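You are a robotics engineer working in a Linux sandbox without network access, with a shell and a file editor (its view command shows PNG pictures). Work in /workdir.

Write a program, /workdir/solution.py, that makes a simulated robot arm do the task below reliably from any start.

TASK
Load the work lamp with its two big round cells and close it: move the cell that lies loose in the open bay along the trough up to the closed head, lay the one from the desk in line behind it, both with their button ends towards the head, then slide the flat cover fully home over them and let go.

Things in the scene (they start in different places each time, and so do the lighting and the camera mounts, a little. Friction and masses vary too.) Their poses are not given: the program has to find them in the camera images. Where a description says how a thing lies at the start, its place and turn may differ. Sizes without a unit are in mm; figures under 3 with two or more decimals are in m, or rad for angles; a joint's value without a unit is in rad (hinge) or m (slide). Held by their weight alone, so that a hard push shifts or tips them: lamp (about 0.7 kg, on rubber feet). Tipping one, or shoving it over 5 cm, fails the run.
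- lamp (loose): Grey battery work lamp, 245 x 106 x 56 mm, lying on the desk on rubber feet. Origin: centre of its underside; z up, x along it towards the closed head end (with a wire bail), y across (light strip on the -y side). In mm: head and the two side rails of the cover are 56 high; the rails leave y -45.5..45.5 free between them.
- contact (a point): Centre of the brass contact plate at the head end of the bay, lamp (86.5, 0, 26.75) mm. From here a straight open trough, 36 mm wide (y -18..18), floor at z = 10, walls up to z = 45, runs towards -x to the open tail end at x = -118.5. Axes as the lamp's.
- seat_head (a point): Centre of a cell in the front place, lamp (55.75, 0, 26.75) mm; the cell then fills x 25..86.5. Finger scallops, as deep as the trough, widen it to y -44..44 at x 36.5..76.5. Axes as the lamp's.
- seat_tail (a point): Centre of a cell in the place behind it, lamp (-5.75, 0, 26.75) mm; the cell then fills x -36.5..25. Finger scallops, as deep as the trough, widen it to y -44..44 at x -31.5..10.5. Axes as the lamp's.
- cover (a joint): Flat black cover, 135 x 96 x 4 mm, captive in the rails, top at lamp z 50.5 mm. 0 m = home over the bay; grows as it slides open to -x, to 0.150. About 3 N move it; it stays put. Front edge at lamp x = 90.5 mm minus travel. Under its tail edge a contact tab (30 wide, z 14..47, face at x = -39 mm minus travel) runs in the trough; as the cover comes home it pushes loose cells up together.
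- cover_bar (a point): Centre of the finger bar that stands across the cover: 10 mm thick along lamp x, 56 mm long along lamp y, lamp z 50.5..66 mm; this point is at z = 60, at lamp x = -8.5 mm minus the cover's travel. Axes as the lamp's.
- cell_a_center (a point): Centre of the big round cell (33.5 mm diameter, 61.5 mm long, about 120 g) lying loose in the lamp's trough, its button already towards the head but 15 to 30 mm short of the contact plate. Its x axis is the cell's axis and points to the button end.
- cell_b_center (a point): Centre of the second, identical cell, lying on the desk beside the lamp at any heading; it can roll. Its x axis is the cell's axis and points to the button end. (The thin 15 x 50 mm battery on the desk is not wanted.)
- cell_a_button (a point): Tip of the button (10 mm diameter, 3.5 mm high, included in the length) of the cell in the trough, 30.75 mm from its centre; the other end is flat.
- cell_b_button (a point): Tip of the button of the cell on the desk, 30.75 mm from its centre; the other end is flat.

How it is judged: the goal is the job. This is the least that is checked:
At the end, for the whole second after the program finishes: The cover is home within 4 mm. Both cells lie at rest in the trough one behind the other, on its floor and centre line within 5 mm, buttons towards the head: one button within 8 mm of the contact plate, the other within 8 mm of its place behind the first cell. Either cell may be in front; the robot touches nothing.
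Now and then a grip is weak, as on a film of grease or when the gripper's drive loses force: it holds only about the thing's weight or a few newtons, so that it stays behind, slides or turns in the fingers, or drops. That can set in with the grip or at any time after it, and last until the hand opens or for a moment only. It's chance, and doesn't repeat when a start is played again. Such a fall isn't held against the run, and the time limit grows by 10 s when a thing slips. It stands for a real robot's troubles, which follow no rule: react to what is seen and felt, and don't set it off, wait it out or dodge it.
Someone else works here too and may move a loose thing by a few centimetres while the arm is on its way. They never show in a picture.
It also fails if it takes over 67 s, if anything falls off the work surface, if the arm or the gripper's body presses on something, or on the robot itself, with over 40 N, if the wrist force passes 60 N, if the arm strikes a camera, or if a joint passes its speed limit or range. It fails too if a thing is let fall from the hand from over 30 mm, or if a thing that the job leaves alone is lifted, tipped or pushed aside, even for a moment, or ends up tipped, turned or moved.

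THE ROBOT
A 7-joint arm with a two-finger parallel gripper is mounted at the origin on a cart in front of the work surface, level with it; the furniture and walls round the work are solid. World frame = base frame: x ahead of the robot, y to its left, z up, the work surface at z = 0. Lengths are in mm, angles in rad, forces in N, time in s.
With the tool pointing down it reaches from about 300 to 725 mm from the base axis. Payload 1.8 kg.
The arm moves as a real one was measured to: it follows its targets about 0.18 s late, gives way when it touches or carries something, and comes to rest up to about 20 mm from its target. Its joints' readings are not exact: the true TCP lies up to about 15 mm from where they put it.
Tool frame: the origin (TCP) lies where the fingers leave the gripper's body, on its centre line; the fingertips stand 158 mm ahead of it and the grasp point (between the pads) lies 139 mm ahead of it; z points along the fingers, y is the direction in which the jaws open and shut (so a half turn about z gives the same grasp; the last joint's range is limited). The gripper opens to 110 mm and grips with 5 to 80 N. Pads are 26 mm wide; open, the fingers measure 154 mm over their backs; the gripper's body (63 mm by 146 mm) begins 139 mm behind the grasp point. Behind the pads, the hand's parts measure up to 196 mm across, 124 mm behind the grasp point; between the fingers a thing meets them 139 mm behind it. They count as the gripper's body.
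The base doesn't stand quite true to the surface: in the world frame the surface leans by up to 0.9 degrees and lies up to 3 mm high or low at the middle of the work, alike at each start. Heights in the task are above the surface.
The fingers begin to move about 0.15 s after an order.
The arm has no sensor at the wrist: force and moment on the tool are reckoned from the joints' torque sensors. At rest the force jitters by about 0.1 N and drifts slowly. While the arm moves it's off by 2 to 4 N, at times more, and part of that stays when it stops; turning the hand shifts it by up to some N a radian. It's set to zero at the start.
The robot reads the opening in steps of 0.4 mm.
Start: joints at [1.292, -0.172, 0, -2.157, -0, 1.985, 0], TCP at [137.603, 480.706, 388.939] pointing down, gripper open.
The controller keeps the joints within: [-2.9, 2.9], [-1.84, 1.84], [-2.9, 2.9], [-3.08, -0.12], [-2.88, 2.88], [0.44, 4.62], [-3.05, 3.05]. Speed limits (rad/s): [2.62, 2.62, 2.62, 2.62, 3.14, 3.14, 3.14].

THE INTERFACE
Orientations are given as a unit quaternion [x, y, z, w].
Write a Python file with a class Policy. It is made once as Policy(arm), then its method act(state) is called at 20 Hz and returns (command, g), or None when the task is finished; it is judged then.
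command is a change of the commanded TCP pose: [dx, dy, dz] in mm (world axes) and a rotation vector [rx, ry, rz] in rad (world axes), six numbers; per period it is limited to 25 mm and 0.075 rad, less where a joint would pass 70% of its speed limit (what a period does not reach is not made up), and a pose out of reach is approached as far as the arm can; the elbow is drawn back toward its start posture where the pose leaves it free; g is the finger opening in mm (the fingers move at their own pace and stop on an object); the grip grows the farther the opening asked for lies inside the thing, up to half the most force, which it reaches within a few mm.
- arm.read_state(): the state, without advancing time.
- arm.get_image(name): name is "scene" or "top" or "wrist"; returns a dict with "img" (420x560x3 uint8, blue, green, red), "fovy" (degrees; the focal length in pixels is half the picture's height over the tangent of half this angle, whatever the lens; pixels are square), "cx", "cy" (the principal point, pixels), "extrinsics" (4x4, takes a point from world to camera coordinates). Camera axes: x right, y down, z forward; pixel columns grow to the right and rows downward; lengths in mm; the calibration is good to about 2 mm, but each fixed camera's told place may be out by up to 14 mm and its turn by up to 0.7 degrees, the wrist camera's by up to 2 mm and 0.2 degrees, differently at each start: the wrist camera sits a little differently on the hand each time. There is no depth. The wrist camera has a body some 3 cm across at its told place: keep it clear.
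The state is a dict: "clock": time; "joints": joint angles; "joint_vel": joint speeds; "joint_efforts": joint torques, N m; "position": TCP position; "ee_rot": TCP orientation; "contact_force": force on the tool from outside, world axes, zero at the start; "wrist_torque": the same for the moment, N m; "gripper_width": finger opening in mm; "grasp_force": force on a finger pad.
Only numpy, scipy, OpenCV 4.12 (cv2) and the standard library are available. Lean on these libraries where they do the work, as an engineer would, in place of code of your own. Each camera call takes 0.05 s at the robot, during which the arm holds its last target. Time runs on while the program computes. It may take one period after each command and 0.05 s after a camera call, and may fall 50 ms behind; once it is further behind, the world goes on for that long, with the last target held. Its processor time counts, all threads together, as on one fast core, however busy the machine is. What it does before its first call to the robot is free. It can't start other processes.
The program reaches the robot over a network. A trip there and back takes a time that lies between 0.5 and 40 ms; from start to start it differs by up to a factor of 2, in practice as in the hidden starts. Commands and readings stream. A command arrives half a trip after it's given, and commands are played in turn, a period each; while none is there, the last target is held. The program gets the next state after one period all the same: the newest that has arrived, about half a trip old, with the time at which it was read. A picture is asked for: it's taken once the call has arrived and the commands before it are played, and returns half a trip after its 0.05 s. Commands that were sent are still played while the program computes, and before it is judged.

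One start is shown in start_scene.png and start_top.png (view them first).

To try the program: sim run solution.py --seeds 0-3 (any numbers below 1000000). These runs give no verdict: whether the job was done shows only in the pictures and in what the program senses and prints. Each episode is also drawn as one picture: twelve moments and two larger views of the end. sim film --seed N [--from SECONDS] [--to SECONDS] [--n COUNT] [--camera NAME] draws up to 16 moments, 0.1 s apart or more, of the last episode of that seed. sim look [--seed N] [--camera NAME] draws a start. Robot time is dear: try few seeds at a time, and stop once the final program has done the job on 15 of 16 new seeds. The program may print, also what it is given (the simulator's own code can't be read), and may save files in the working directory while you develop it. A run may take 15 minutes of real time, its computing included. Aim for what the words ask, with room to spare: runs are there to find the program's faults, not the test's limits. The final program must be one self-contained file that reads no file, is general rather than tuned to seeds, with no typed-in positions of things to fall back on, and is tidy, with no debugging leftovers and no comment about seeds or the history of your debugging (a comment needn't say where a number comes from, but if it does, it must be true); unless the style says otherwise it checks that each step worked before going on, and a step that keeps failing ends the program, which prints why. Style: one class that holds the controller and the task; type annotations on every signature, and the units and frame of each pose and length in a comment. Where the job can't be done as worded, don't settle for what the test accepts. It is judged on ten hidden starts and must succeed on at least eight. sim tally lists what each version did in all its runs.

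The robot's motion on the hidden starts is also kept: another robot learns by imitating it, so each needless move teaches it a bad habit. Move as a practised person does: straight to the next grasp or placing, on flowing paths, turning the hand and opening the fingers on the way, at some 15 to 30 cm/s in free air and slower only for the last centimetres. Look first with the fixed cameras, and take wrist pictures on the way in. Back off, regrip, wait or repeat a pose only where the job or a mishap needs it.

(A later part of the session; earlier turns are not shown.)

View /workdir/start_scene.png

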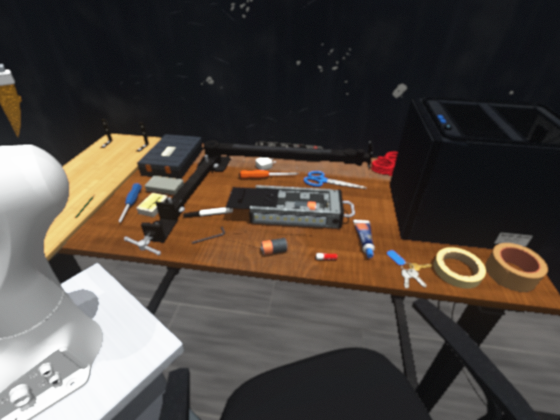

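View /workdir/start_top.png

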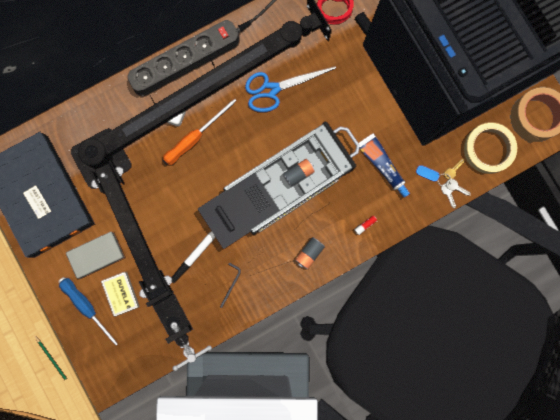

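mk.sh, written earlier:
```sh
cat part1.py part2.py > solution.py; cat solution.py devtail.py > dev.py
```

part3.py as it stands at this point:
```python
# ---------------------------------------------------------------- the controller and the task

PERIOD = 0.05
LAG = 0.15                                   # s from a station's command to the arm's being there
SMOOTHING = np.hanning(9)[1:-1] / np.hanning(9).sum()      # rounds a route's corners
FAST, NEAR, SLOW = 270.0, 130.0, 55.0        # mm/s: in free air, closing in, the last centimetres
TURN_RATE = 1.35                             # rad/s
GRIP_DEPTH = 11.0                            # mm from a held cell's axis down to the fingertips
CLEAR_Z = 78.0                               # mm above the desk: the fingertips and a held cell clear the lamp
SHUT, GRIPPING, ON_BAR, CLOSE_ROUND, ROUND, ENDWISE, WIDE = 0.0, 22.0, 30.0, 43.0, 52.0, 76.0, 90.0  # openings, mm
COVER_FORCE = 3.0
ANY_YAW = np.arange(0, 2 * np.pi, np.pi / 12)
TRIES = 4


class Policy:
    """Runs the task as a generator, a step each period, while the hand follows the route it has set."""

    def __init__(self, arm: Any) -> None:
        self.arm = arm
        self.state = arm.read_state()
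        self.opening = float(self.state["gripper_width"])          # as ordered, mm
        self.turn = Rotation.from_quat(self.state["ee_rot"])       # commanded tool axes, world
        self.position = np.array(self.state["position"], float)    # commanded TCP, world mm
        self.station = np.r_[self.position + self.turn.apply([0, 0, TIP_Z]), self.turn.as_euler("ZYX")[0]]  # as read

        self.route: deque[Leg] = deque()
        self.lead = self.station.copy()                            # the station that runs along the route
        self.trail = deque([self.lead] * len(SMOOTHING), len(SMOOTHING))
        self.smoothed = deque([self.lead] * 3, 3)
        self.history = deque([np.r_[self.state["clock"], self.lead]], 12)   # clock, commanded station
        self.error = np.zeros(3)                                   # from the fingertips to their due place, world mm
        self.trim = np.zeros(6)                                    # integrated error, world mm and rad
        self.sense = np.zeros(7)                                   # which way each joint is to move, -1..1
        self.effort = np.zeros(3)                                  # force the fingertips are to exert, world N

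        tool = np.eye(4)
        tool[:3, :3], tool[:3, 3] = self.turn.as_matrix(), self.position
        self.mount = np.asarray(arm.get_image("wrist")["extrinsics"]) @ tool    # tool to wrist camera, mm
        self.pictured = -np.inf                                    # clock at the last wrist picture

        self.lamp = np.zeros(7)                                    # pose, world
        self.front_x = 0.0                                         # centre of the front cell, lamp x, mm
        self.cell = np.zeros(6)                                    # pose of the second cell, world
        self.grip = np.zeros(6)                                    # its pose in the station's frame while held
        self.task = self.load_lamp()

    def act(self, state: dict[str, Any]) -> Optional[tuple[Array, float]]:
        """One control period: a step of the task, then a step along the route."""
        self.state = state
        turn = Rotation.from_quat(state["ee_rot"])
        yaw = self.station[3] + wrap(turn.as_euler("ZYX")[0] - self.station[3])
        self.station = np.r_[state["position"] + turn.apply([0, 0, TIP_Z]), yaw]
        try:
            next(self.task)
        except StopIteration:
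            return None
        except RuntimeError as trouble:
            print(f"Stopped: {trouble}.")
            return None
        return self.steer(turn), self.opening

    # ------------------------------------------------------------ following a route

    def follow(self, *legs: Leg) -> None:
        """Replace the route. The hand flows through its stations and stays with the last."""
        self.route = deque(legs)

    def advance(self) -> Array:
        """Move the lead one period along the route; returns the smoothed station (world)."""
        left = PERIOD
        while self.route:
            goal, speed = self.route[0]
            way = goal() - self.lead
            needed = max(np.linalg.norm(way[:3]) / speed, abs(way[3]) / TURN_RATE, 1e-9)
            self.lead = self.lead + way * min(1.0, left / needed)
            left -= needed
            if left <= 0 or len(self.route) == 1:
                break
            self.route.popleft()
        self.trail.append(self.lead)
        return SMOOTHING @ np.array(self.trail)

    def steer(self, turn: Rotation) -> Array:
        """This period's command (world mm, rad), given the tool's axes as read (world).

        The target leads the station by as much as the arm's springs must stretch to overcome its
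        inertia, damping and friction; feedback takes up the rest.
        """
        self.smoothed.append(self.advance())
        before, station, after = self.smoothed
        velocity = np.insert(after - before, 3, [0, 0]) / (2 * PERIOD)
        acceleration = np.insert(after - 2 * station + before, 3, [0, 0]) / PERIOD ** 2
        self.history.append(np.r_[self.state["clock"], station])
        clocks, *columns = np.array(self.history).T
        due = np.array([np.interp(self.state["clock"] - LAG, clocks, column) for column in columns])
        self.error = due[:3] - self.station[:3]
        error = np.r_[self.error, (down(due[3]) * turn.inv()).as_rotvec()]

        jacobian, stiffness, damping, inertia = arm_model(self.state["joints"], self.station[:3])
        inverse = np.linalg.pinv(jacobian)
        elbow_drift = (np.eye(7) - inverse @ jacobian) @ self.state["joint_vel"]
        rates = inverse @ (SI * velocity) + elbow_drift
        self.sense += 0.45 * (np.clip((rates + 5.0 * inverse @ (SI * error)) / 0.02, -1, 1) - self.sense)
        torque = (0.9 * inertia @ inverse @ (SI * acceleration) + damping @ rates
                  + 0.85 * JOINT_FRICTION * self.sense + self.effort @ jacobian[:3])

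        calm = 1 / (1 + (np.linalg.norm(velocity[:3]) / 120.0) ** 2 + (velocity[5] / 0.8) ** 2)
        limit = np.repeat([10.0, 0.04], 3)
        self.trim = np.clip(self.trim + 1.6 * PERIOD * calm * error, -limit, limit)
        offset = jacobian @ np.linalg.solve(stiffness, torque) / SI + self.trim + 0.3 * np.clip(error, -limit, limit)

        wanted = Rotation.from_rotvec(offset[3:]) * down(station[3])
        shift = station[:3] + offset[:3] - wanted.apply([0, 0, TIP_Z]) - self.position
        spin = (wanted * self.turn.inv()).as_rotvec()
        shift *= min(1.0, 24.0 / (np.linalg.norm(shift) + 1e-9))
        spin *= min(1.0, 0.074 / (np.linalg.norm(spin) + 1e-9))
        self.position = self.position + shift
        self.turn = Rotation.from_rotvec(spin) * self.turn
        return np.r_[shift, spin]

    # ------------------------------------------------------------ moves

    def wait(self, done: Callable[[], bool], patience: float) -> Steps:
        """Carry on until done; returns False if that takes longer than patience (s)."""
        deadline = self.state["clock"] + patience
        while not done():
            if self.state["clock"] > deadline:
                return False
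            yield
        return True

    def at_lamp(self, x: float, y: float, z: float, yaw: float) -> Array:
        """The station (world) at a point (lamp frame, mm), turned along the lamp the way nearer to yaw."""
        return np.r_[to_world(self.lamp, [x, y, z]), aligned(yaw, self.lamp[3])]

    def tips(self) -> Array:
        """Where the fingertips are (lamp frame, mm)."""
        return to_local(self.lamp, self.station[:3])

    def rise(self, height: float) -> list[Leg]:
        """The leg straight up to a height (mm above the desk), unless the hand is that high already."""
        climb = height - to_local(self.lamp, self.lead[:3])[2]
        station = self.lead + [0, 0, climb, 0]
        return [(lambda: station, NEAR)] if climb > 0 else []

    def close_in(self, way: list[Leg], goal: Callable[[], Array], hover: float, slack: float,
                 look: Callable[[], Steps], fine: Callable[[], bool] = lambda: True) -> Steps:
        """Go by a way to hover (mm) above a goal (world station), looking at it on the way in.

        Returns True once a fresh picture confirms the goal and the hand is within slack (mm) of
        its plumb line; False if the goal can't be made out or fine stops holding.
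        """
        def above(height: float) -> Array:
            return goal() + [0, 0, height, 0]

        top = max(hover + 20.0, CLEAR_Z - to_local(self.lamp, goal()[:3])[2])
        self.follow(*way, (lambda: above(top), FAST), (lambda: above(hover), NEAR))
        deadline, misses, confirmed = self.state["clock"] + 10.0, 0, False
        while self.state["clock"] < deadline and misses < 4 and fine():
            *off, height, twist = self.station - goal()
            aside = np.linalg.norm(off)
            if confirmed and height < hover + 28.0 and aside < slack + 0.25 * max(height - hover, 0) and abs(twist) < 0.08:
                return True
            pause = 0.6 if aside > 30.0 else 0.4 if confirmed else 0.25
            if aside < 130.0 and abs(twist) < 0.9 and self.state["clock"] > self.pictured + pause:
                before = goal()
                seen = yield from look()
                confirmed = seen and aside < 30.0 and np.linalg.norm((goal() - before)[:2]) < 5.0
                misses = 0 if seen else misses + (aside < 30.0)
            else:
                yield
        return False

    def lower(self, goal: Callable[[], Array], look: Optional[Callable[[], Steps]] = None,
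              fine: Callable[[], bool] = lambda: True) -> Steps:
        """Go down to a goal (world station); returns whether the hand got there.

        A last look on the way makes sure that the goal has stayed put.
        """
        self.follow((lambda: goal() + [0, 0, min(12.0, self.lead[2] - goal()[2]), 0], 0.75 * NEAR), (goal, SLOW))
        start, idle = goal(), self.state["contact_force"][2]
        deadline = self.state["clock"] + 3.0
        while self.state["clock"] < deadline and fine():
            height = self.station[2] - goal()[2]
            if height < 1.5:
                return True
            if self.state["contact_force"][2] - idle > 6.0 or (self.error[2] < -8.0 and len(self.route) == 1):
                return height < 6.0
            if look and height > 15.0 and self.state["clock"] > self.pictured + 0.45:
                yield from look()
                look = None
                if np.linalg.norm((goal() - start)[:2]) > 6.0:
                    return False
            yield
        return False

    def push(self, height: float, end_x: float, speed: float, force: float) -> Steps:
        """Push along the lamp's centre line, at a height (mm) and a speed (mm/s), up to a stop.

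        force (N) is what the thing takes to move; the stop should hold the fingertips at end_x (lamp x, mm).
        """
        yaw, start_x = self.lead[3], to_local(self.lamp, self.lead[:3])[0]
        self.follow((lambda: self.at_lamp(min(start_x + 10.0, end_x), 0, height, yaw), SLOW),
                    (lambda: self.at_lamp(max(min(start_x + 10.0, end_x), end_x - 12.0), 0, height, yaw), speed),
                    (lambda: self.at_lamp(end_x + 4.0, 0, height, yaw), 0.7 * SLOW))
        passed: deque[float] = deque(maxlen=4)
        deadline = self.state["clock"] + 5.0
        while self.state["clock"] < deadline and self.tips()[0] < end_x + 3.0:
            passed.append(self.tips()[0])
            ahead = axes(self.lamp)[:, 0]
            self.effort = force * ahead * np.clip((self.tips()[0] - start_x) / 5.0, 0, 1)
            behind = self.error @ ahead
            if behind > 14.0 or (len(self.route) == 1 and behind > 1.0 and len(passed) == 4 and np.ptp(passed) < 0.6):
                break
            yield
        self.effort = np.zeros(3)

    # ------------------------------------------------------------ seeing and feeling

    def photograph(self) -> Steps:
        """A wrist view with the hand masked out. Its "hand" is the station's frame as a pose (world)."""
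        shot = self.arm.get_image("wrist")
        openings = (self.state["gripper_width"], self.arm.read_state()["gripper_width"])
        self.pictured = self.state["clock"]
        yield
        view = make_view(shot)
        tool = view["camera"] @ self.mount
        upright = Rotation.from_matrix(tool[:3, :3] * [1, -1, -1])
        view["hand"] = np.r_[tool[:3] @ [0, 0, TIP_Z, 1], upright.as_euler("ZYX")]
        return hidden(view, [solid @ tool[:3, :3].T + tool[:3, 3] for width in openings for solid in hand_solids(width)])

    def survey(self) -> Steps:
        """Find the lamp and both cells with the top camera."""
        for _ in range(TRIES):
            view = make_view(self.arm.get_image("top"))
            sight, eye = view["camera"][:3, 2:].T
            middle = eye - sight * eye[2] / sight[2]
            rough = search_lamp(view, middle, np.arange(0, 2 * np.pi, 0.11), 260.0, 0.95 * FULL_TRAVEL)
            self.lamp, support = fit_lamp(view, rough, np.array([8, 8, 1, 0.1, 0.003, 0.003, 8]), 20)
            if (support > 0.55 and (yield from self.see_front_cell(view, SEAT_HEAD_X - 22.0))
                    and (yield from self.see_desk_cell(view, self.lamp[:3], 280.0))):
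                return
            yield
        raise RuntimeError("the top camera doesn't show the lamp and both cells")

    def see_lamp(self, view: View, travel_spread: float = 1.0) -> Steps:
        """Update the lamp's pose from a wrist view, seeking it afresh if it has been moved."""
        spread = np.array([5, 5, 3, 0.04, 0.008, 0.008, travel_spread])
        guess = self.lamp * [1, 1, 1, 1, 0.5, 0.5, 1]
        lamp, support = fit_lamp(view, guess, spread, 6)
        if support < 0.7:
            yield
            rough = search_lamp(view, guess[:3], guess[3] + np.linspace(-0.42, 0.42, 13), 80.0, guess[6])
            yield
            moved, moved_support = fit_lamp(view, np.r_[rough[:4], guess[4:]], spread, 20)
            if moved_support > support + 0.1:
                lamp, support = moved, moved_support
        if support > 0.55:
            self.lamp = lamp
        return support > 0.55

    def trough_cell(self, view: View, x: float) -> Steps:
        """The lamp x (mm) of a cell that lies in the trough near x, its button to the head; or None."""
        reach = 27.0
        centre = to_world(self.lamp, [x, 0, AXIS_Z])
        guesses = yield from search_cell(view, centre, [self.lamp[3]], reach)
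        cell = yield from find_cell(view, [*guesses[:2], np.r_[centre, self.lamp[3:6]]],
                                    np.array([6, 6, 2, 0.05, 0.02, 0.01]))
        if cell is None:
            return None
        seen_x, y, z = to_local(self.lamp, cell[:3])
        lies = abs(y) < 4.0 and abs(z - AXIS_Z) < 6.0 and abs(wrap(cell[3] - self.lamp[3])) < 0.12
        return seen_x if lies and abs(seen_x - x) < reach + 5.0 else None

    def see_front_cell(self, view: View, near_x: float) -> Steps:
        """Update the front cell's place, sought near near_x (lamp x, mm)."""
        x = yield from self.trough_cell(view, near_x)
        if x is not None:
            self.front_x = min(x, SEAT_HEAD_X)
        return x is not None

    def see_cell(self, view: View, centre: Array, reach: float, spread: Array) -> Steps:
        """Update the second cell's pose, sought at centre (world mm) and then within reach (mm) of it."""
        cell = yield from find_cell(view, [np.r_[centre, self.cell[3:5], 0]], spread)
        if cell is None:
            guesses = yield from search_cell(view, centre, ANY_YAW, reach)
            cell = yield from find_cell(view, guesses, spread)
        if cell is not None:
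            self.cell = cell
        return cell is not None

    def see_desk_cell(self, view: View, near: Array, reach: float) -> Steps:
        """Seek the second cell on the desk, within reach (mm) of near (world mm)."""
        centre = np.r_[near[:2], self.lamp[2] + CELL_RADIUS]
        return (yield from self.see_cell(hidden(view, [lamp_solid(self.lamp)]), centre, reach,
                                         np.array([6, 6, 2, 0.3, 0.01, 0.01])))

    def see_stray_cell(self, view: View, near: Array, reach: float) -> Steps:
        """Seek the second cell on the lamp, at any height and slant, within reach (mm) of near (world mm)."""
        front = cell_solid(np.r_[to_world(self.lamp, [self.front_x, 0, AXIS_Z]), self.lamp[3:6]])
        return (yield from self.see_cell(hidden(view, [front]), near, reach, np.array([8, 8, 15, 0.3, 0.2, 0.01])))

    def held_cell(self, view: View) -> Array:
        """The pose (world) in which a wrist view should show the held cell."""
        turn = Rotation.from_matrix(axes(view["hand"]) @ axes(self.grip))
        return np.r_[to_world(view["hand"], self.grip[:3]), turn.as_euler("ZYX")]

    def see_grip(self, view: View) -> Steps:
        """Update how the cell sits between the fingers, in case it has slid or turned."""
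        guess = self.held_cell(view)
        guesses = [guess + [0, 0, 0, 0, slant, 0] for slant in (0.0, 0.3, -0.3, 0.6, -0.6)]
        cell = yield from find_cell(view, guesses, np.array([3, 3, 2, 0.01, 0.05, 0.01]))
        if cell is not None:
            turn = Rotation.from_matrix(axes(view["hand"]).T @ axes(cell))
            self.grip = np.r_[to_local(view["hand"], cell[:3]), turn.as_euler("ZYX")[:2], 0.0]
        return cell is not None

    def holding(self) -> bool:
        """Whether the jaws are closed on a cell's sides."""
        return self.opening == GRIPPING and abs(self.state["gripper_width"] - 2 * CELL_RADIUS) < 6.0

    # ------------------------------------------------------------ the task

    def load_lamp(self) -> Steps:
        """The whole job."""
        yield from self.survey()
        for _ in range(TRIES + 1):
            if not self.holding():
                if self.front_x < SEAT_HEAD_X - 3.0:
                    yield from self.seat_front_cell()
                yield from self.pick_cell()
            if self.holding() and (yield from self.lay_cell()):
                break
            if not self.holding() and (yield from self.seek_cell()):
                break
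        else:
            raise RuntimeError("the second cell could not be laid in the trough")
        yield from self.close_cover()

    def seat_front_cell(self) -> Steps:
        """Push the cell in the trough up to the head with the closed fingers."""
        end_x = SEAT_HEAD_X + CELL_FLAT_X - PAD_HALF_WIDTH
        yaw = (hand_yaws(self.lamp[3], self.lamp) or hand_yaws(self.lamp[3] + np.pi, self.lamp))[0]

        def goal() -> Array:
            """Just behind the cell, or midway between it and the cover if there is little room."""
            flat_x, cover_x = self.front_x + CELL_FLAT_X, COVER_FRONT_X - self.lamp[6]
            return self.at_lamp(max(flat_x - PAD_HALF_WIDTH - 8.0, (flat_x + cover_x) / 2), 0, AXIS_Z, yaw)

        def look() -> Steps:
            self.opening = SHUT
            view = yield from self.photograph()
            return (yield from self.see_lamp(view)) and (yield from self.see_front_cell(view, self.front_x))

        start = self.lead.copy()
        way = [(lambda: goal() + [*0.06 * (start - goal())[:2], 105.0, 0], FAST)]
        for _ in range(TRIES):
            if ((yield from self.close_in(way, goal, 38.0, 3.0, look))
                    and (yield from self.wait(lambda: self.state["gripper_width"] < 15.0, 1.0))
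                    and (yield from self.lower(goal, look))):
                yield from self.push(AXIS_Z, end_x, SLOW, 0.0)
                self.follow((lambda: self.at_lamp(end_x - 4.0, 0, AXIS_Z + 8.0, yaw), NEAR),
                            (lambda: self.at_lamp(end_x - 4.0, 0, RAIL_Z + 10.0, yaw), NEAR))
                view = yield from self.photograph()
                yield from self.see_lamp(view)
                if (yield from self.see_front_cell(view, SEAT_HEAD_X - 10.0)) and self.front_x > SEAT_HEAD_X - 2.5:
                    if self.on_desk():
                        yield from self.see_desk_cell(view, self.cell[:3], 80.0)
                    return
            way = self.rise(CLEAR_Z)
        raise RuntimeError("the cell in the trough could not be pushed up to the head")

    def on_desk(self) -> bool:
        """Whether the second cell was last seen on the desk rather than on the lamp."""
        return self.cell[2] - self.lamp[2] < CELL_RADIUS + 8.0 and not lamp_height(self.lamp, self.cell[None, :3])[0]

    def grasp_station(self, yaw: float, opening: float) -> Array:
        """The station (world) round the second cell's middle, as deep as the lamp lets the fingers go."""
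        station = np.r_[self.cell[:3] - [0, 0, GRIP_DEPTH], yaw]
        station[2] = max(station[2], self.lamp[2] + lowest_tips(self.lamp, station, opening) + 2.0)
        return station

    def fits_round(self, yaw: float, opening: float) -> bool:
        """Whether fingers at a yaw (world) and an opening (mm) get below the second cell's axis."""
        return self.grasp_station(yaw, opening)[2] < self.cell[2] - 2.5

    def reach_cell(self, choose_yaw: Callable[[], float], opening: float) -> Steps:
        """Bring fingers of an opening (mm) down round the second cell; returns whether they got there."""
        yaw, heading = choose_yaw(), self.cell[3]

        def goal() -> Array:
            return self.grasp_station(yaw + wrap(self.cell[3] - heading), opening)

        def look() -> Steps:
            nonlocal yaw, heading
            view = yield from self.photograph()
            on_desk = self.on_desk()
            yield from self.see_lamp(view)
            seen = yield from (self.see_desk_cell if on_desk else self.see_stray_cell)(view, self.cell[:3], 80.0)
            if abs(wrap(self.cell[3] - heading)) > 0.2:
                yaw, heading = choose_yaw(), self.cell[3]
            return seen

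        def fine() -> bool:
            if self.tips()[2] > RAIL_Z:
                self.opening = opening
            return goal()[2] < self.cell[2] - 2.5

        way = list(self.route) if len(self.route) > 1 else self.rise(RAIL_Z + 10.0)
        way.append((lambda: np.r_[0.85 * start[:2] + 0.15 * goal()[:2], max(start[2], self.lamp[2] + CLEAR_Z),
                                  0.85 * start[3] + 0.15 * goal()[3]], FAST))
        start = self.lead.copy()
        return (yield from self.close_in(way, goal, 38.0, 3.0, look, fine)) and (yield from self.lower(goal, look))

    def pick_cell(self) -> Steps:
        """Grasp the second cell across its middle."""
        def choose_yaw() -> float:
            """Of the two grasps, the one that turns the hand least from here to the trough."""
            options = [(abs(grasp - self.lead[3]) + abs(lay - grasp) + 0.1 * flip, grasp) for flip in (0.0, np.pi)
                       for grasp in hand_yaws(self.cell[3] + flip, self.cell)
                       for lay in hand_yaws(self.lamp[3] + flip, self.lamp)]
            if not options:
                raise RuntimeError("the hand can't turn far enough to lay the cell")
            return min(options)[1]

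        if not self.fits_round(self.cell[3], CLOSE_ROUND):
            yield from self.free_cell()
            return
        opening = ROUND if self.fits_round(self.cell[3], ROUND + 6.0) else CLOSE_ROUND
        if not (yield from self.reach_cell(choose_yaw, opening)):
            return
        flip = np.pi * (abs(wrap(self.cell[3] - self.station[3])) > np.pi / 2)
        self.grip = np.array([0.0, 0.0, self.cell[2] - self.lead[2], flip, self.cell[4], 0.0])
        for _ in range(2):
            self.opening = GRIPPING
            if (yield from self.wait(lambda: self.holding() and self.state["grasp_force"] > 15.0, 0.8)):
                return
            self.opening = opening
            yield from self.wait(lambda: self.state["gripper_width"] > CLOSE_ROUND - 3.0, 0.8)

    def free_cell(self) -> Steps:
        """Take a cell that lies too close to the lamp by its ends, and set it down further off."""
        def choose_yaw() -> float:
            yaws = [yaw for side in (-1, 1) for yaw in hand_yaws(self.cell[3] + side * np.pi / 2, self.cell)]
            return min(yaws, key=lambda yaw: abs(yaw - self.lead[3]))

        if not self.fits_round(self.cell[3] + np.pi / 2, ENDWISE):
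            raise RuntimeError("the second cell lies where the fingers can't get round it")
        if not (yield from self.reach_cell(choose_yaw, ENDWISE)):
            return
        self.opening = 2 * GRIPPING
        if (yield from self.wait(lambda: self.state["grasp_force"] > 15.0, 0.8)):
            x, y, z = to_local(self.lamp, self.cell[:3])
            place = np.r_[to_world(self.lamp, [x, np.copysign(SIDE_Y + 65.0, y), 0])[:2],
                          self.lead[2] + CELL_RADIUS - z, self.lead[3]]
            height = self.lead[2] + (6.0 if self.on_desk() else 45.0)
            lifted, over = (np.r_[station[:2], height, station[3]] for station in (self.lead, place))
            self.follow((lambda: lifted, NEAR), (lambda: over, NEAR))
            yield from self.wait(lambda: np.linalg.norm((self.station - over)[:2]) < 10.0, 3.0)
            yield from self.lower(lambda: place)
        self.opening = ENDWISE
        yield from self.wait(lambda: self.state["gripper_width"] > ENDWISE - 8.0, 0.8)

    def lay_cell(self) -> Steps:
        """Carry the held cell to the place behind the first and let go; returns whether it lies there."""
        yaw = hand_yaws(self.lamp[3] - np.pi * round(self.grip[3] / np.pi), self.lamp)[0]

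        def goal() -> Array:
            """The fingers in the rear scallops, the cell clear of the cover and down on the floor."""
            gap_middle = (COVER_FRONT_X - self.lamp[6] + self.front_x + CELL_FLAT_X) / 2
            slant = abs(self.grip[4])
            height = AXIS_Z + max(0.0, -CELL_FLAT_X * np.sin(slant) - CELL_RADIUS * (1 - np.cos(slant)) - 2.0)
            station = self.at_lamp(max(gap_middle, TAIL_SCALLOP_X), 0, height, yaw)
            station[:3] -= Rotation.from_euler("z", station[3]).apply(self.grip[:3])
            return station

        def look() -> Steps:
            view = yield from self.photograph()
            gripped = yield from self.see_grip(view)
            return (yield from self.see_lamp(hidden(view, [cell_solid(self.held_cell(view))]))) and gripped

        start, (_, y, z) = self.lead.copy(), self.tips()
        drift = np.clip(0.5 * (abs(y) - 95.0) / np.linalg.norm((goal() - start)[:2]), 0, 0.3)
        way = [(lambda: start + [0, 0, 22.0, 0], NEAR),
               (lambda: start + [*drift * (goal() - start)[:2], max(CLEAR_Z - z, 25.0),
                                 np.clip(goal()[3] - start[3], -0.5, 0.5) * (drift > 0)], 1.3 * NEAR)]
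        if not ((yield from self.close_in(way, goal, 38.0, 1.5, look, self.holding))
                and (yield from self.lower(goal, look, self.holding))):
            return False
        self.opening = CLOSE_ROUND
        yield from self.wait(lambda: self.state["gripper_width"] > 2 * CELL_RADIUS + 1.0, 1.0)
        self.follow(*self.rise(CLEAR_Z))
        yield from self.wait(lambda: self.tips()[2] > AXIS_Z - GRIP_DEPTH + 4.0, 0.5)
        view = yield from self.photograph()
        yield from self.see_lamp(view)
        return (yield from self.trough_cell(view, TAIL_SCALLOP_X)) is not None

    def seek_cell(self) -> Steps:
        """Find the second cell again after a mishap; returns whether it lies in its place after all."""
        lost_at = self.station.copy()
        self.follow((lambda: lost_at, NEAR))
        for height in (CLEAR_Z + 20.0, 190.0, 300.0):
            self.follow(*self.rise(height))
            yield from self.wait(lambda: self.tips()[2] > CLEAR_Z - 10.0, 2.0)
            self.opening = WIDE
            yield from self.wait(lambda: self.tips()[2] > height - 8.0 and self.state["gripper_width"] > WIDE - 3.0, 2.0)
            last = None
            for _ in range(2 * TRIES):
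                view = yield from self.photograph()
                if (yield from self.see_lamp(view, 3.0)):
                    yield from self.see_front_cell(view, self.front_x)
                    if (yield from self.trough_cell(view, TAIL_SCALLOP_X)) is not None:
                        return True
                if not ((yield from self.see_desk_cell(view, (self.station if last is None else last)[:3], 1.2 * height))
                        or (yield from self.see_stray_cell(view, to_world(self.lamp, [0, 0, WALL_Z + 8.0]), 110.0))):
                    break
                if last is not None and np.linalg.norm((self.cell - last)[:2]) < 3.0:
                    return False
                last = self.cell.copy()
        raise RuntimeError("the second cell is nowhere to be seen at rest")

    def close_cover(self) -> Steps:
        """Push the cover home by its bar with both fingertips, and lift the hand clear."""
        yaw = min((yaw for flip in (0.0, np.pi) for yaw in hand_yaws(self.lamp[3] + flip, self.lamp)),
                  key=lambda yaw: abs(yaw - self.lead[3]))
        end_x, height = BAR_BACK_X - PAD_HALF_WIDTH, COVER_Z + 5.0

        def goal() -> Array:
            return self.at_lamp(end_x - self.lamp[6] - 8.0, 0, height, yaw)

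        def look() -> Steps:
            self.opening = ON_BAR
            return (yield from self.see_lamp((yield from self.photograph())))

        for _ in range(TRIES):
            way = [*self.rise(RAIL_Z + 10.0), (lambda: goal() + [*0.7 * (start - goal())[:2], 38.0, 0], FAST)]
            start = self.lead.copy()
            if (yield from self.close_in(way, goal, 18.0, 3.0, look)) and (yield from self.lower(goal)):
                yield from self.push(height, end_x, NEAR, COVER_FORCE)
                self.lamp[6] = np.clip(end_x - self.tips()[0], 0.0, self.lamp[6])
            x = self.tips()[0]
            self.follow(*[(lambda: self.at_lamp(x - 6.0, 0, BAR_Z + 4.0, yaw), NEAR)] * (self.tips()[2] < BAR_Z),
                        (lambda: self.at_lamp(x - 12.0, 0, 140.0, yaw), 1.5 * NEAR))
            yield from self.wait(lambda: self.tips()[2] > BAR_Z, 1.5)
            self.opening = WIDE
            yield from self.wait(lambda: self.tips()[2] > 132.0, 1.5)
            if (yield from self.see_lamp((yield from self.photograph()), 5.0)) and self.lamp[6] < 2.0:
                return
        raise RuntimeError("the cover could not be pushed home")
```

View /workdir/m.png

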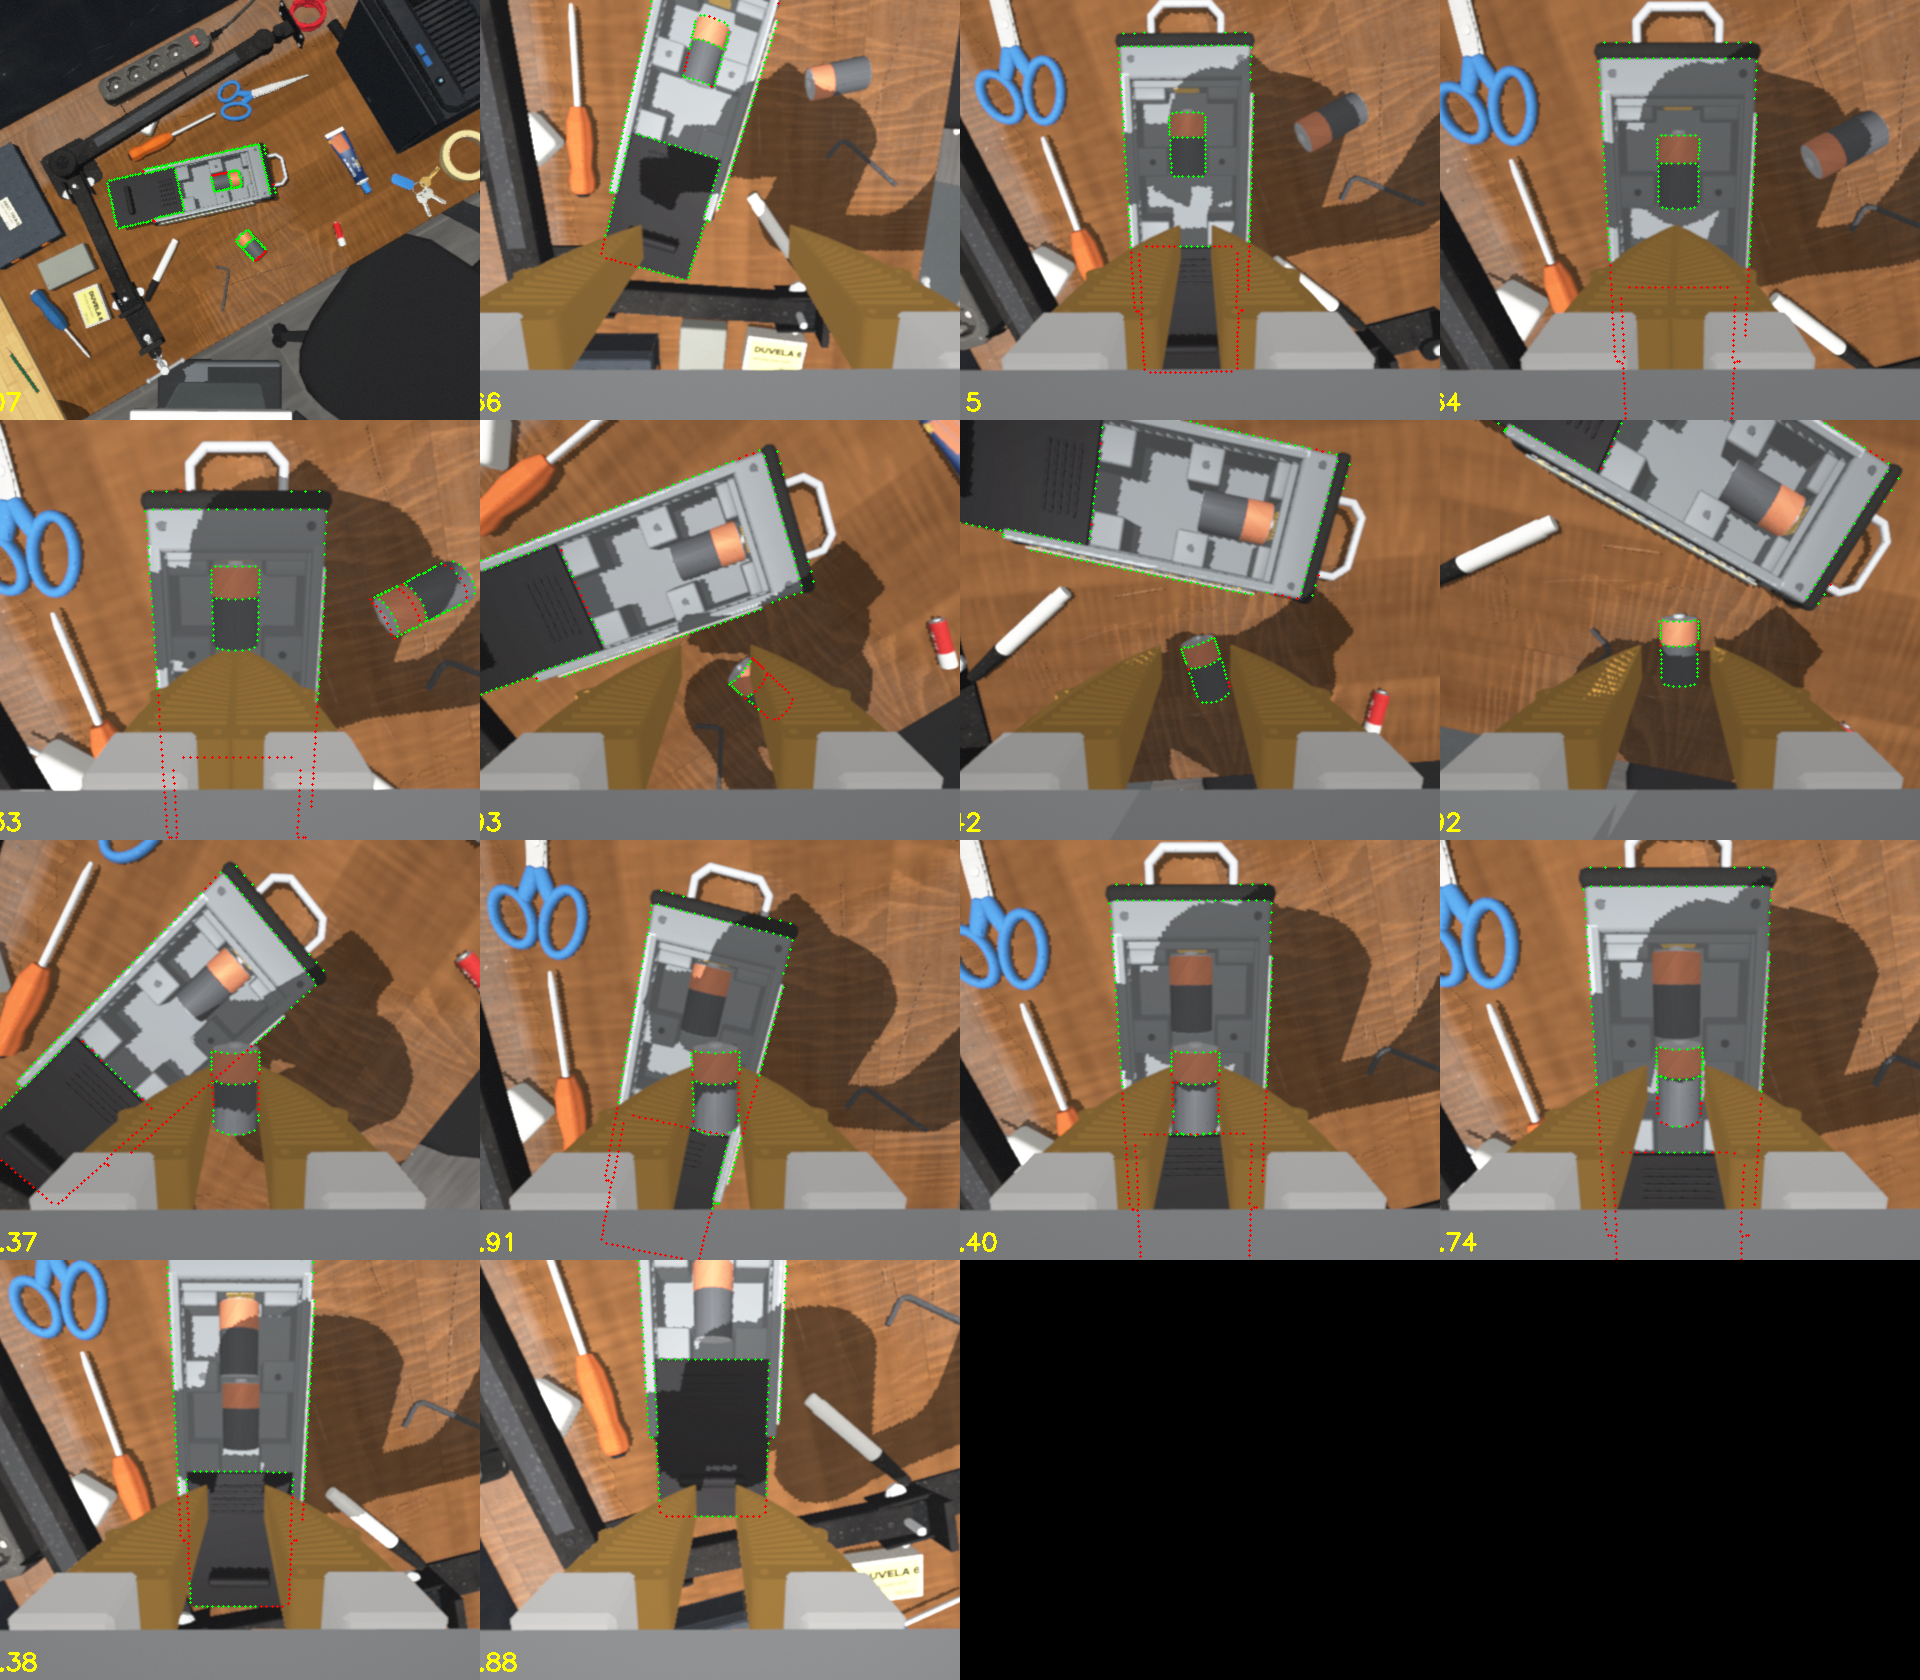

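```bash
cd /workdir; wc -l part?.py; python3 - <<'E'
s=open('part3.py').read()
def rep(a,b):
    global s
    assert a in s,a
    s=s.replace(a,b)
rep('''            self.follow(*[(lambda: self.at_lamp(x - 6.0, 0, BAR_Z + 4.0, yaw), NEAR)] * (self.tips()[2] < BAR_Z),
                        (lambda: self.at_lamp(x - 12.0, 0, 140.0, yaw), 1.5 * NEAR))
''','''            self.follow((lambda: self.at_lamp(x - 6.0, 0, max(z, BAR_Z), yaw), NEAR),
                        (lambda: self.at_lamp(x - 12.0, 0, 140.0, yaw), 1.5 * NEAR))
''')
rep("            x = self.tips()[0]\n","            x, _, z = self.tips()\n")
rep("end_x + 4.0, 0, height, yaw), 0.7 * SLOW))","end_x + 5.5, 0, height, yaw), 0.6 * SLOW))")
rep(''' and self.tips()[0] < end_x + 3.0:''',':')
rep("(len(self.route) == 1 and behind > 1.0 and len(passed) == 4 and np.ptp(passed) < 0.6)","(passed[0] > end_x - 6.0 and len(passed) == 4 and np.ptp(passed) < 0.6)")
rep("goal: Callable[[], Array], hover: float, slack: float,\n","goal: Callable[[], Array], sight: float, hover: float, slack: float,\n")
rep("looking at it on the way in.","looking at it once within sight (mm).")
rep("aside < 130.0 and","aside < sight and")
rep("close_in(way, goal, 38.0, 3.0, look))","close_in(way, goal, 130.0, 38.0, 3.0, look))")
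rep("close_in(way, goal, 38.0, 3.0, look, fine)","close_in(way, goal, 25.0, 38.0, 3.0, look, fine)")
rep("close_in(way, goal, 38.0, 1.5","close_in(way, goal, 25.0, 38.0, 1.5")
rep("close_in(way, goal, 18.0","close_in(way, goal, 25.0, 18.0")
open('part3.py','w').write(s)
E
sh mk.sh; sim run dev.py --seeds 1-4
```

```text
  420 part1.py
   48 part2.py
  550 part3.py
 1018 total
seed 1: ran (23.42 s, 0.13 s of it while the program computed)
  peaks (forces smoothed over 0.04 s; joint_speed as a share of its limit): {'wrist_N': 3.84, 'joint_speed': 0.44}
  printed:
    LOG 985232 survey@0.1 seat_front_cell@0.4 pick_cell@5.9 seek_cell@8.6 pick_cell@11.4 lay_cell@13.8 close_cover@17.4 front 54.5 travel -2.2
seed 2: ran (17.97 s, 0.12 s of it while the program computed)
  peaks (forces smoothed over 0.04 s; joint_speed as a share of its limit): {'wrist_N': 3.61, 'joint_speed': 0.33}
  printed:
    LOG 980777 survey@0.1 seat_front_cell@0.4 pick_cell@6.1 lay_cell@8.4 close_cover@11.9 front 55.6 travel 0.9
seed 3: ran (17.57 s, 0.13 s of it while the program computed)
  peaks (forces smoothed over 0.04 s; joint_speed as a share of its limit): {'wrist_N': 4.55, 'joint_speed': 0.38}
  printed:
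    LOG 975002 survey@0.1 seat_front_cell@0.4 pick_cell@6.1 lay_cell@8.6 close_cover@11.6 front 55.8 travel -1.8
seed 4: ran (3.15 s, 0.46 s of it while the program computed)
  peaks (forces smoothed over 0.04 s; joint_speed as a share of its limit): {'wrist_N': 0.21, 'joint_speed': 0.03}
  printed:
    Stopped: the top camera doesn't show the lamp and both cells.
    LOG 957704 survey@0.1 front 31.8 travel 141.6
seed 1 drawn, picture: /workdir/pics/film_19_1.png
seed 2 drawn, picture: /workdir/pics/film_19_2.png
seed 3 drawn, picture: /workdir/pics/film_19_3.png
seed 4 drawn, picture: /workdir/pics/film_19_4.png
4 run
```

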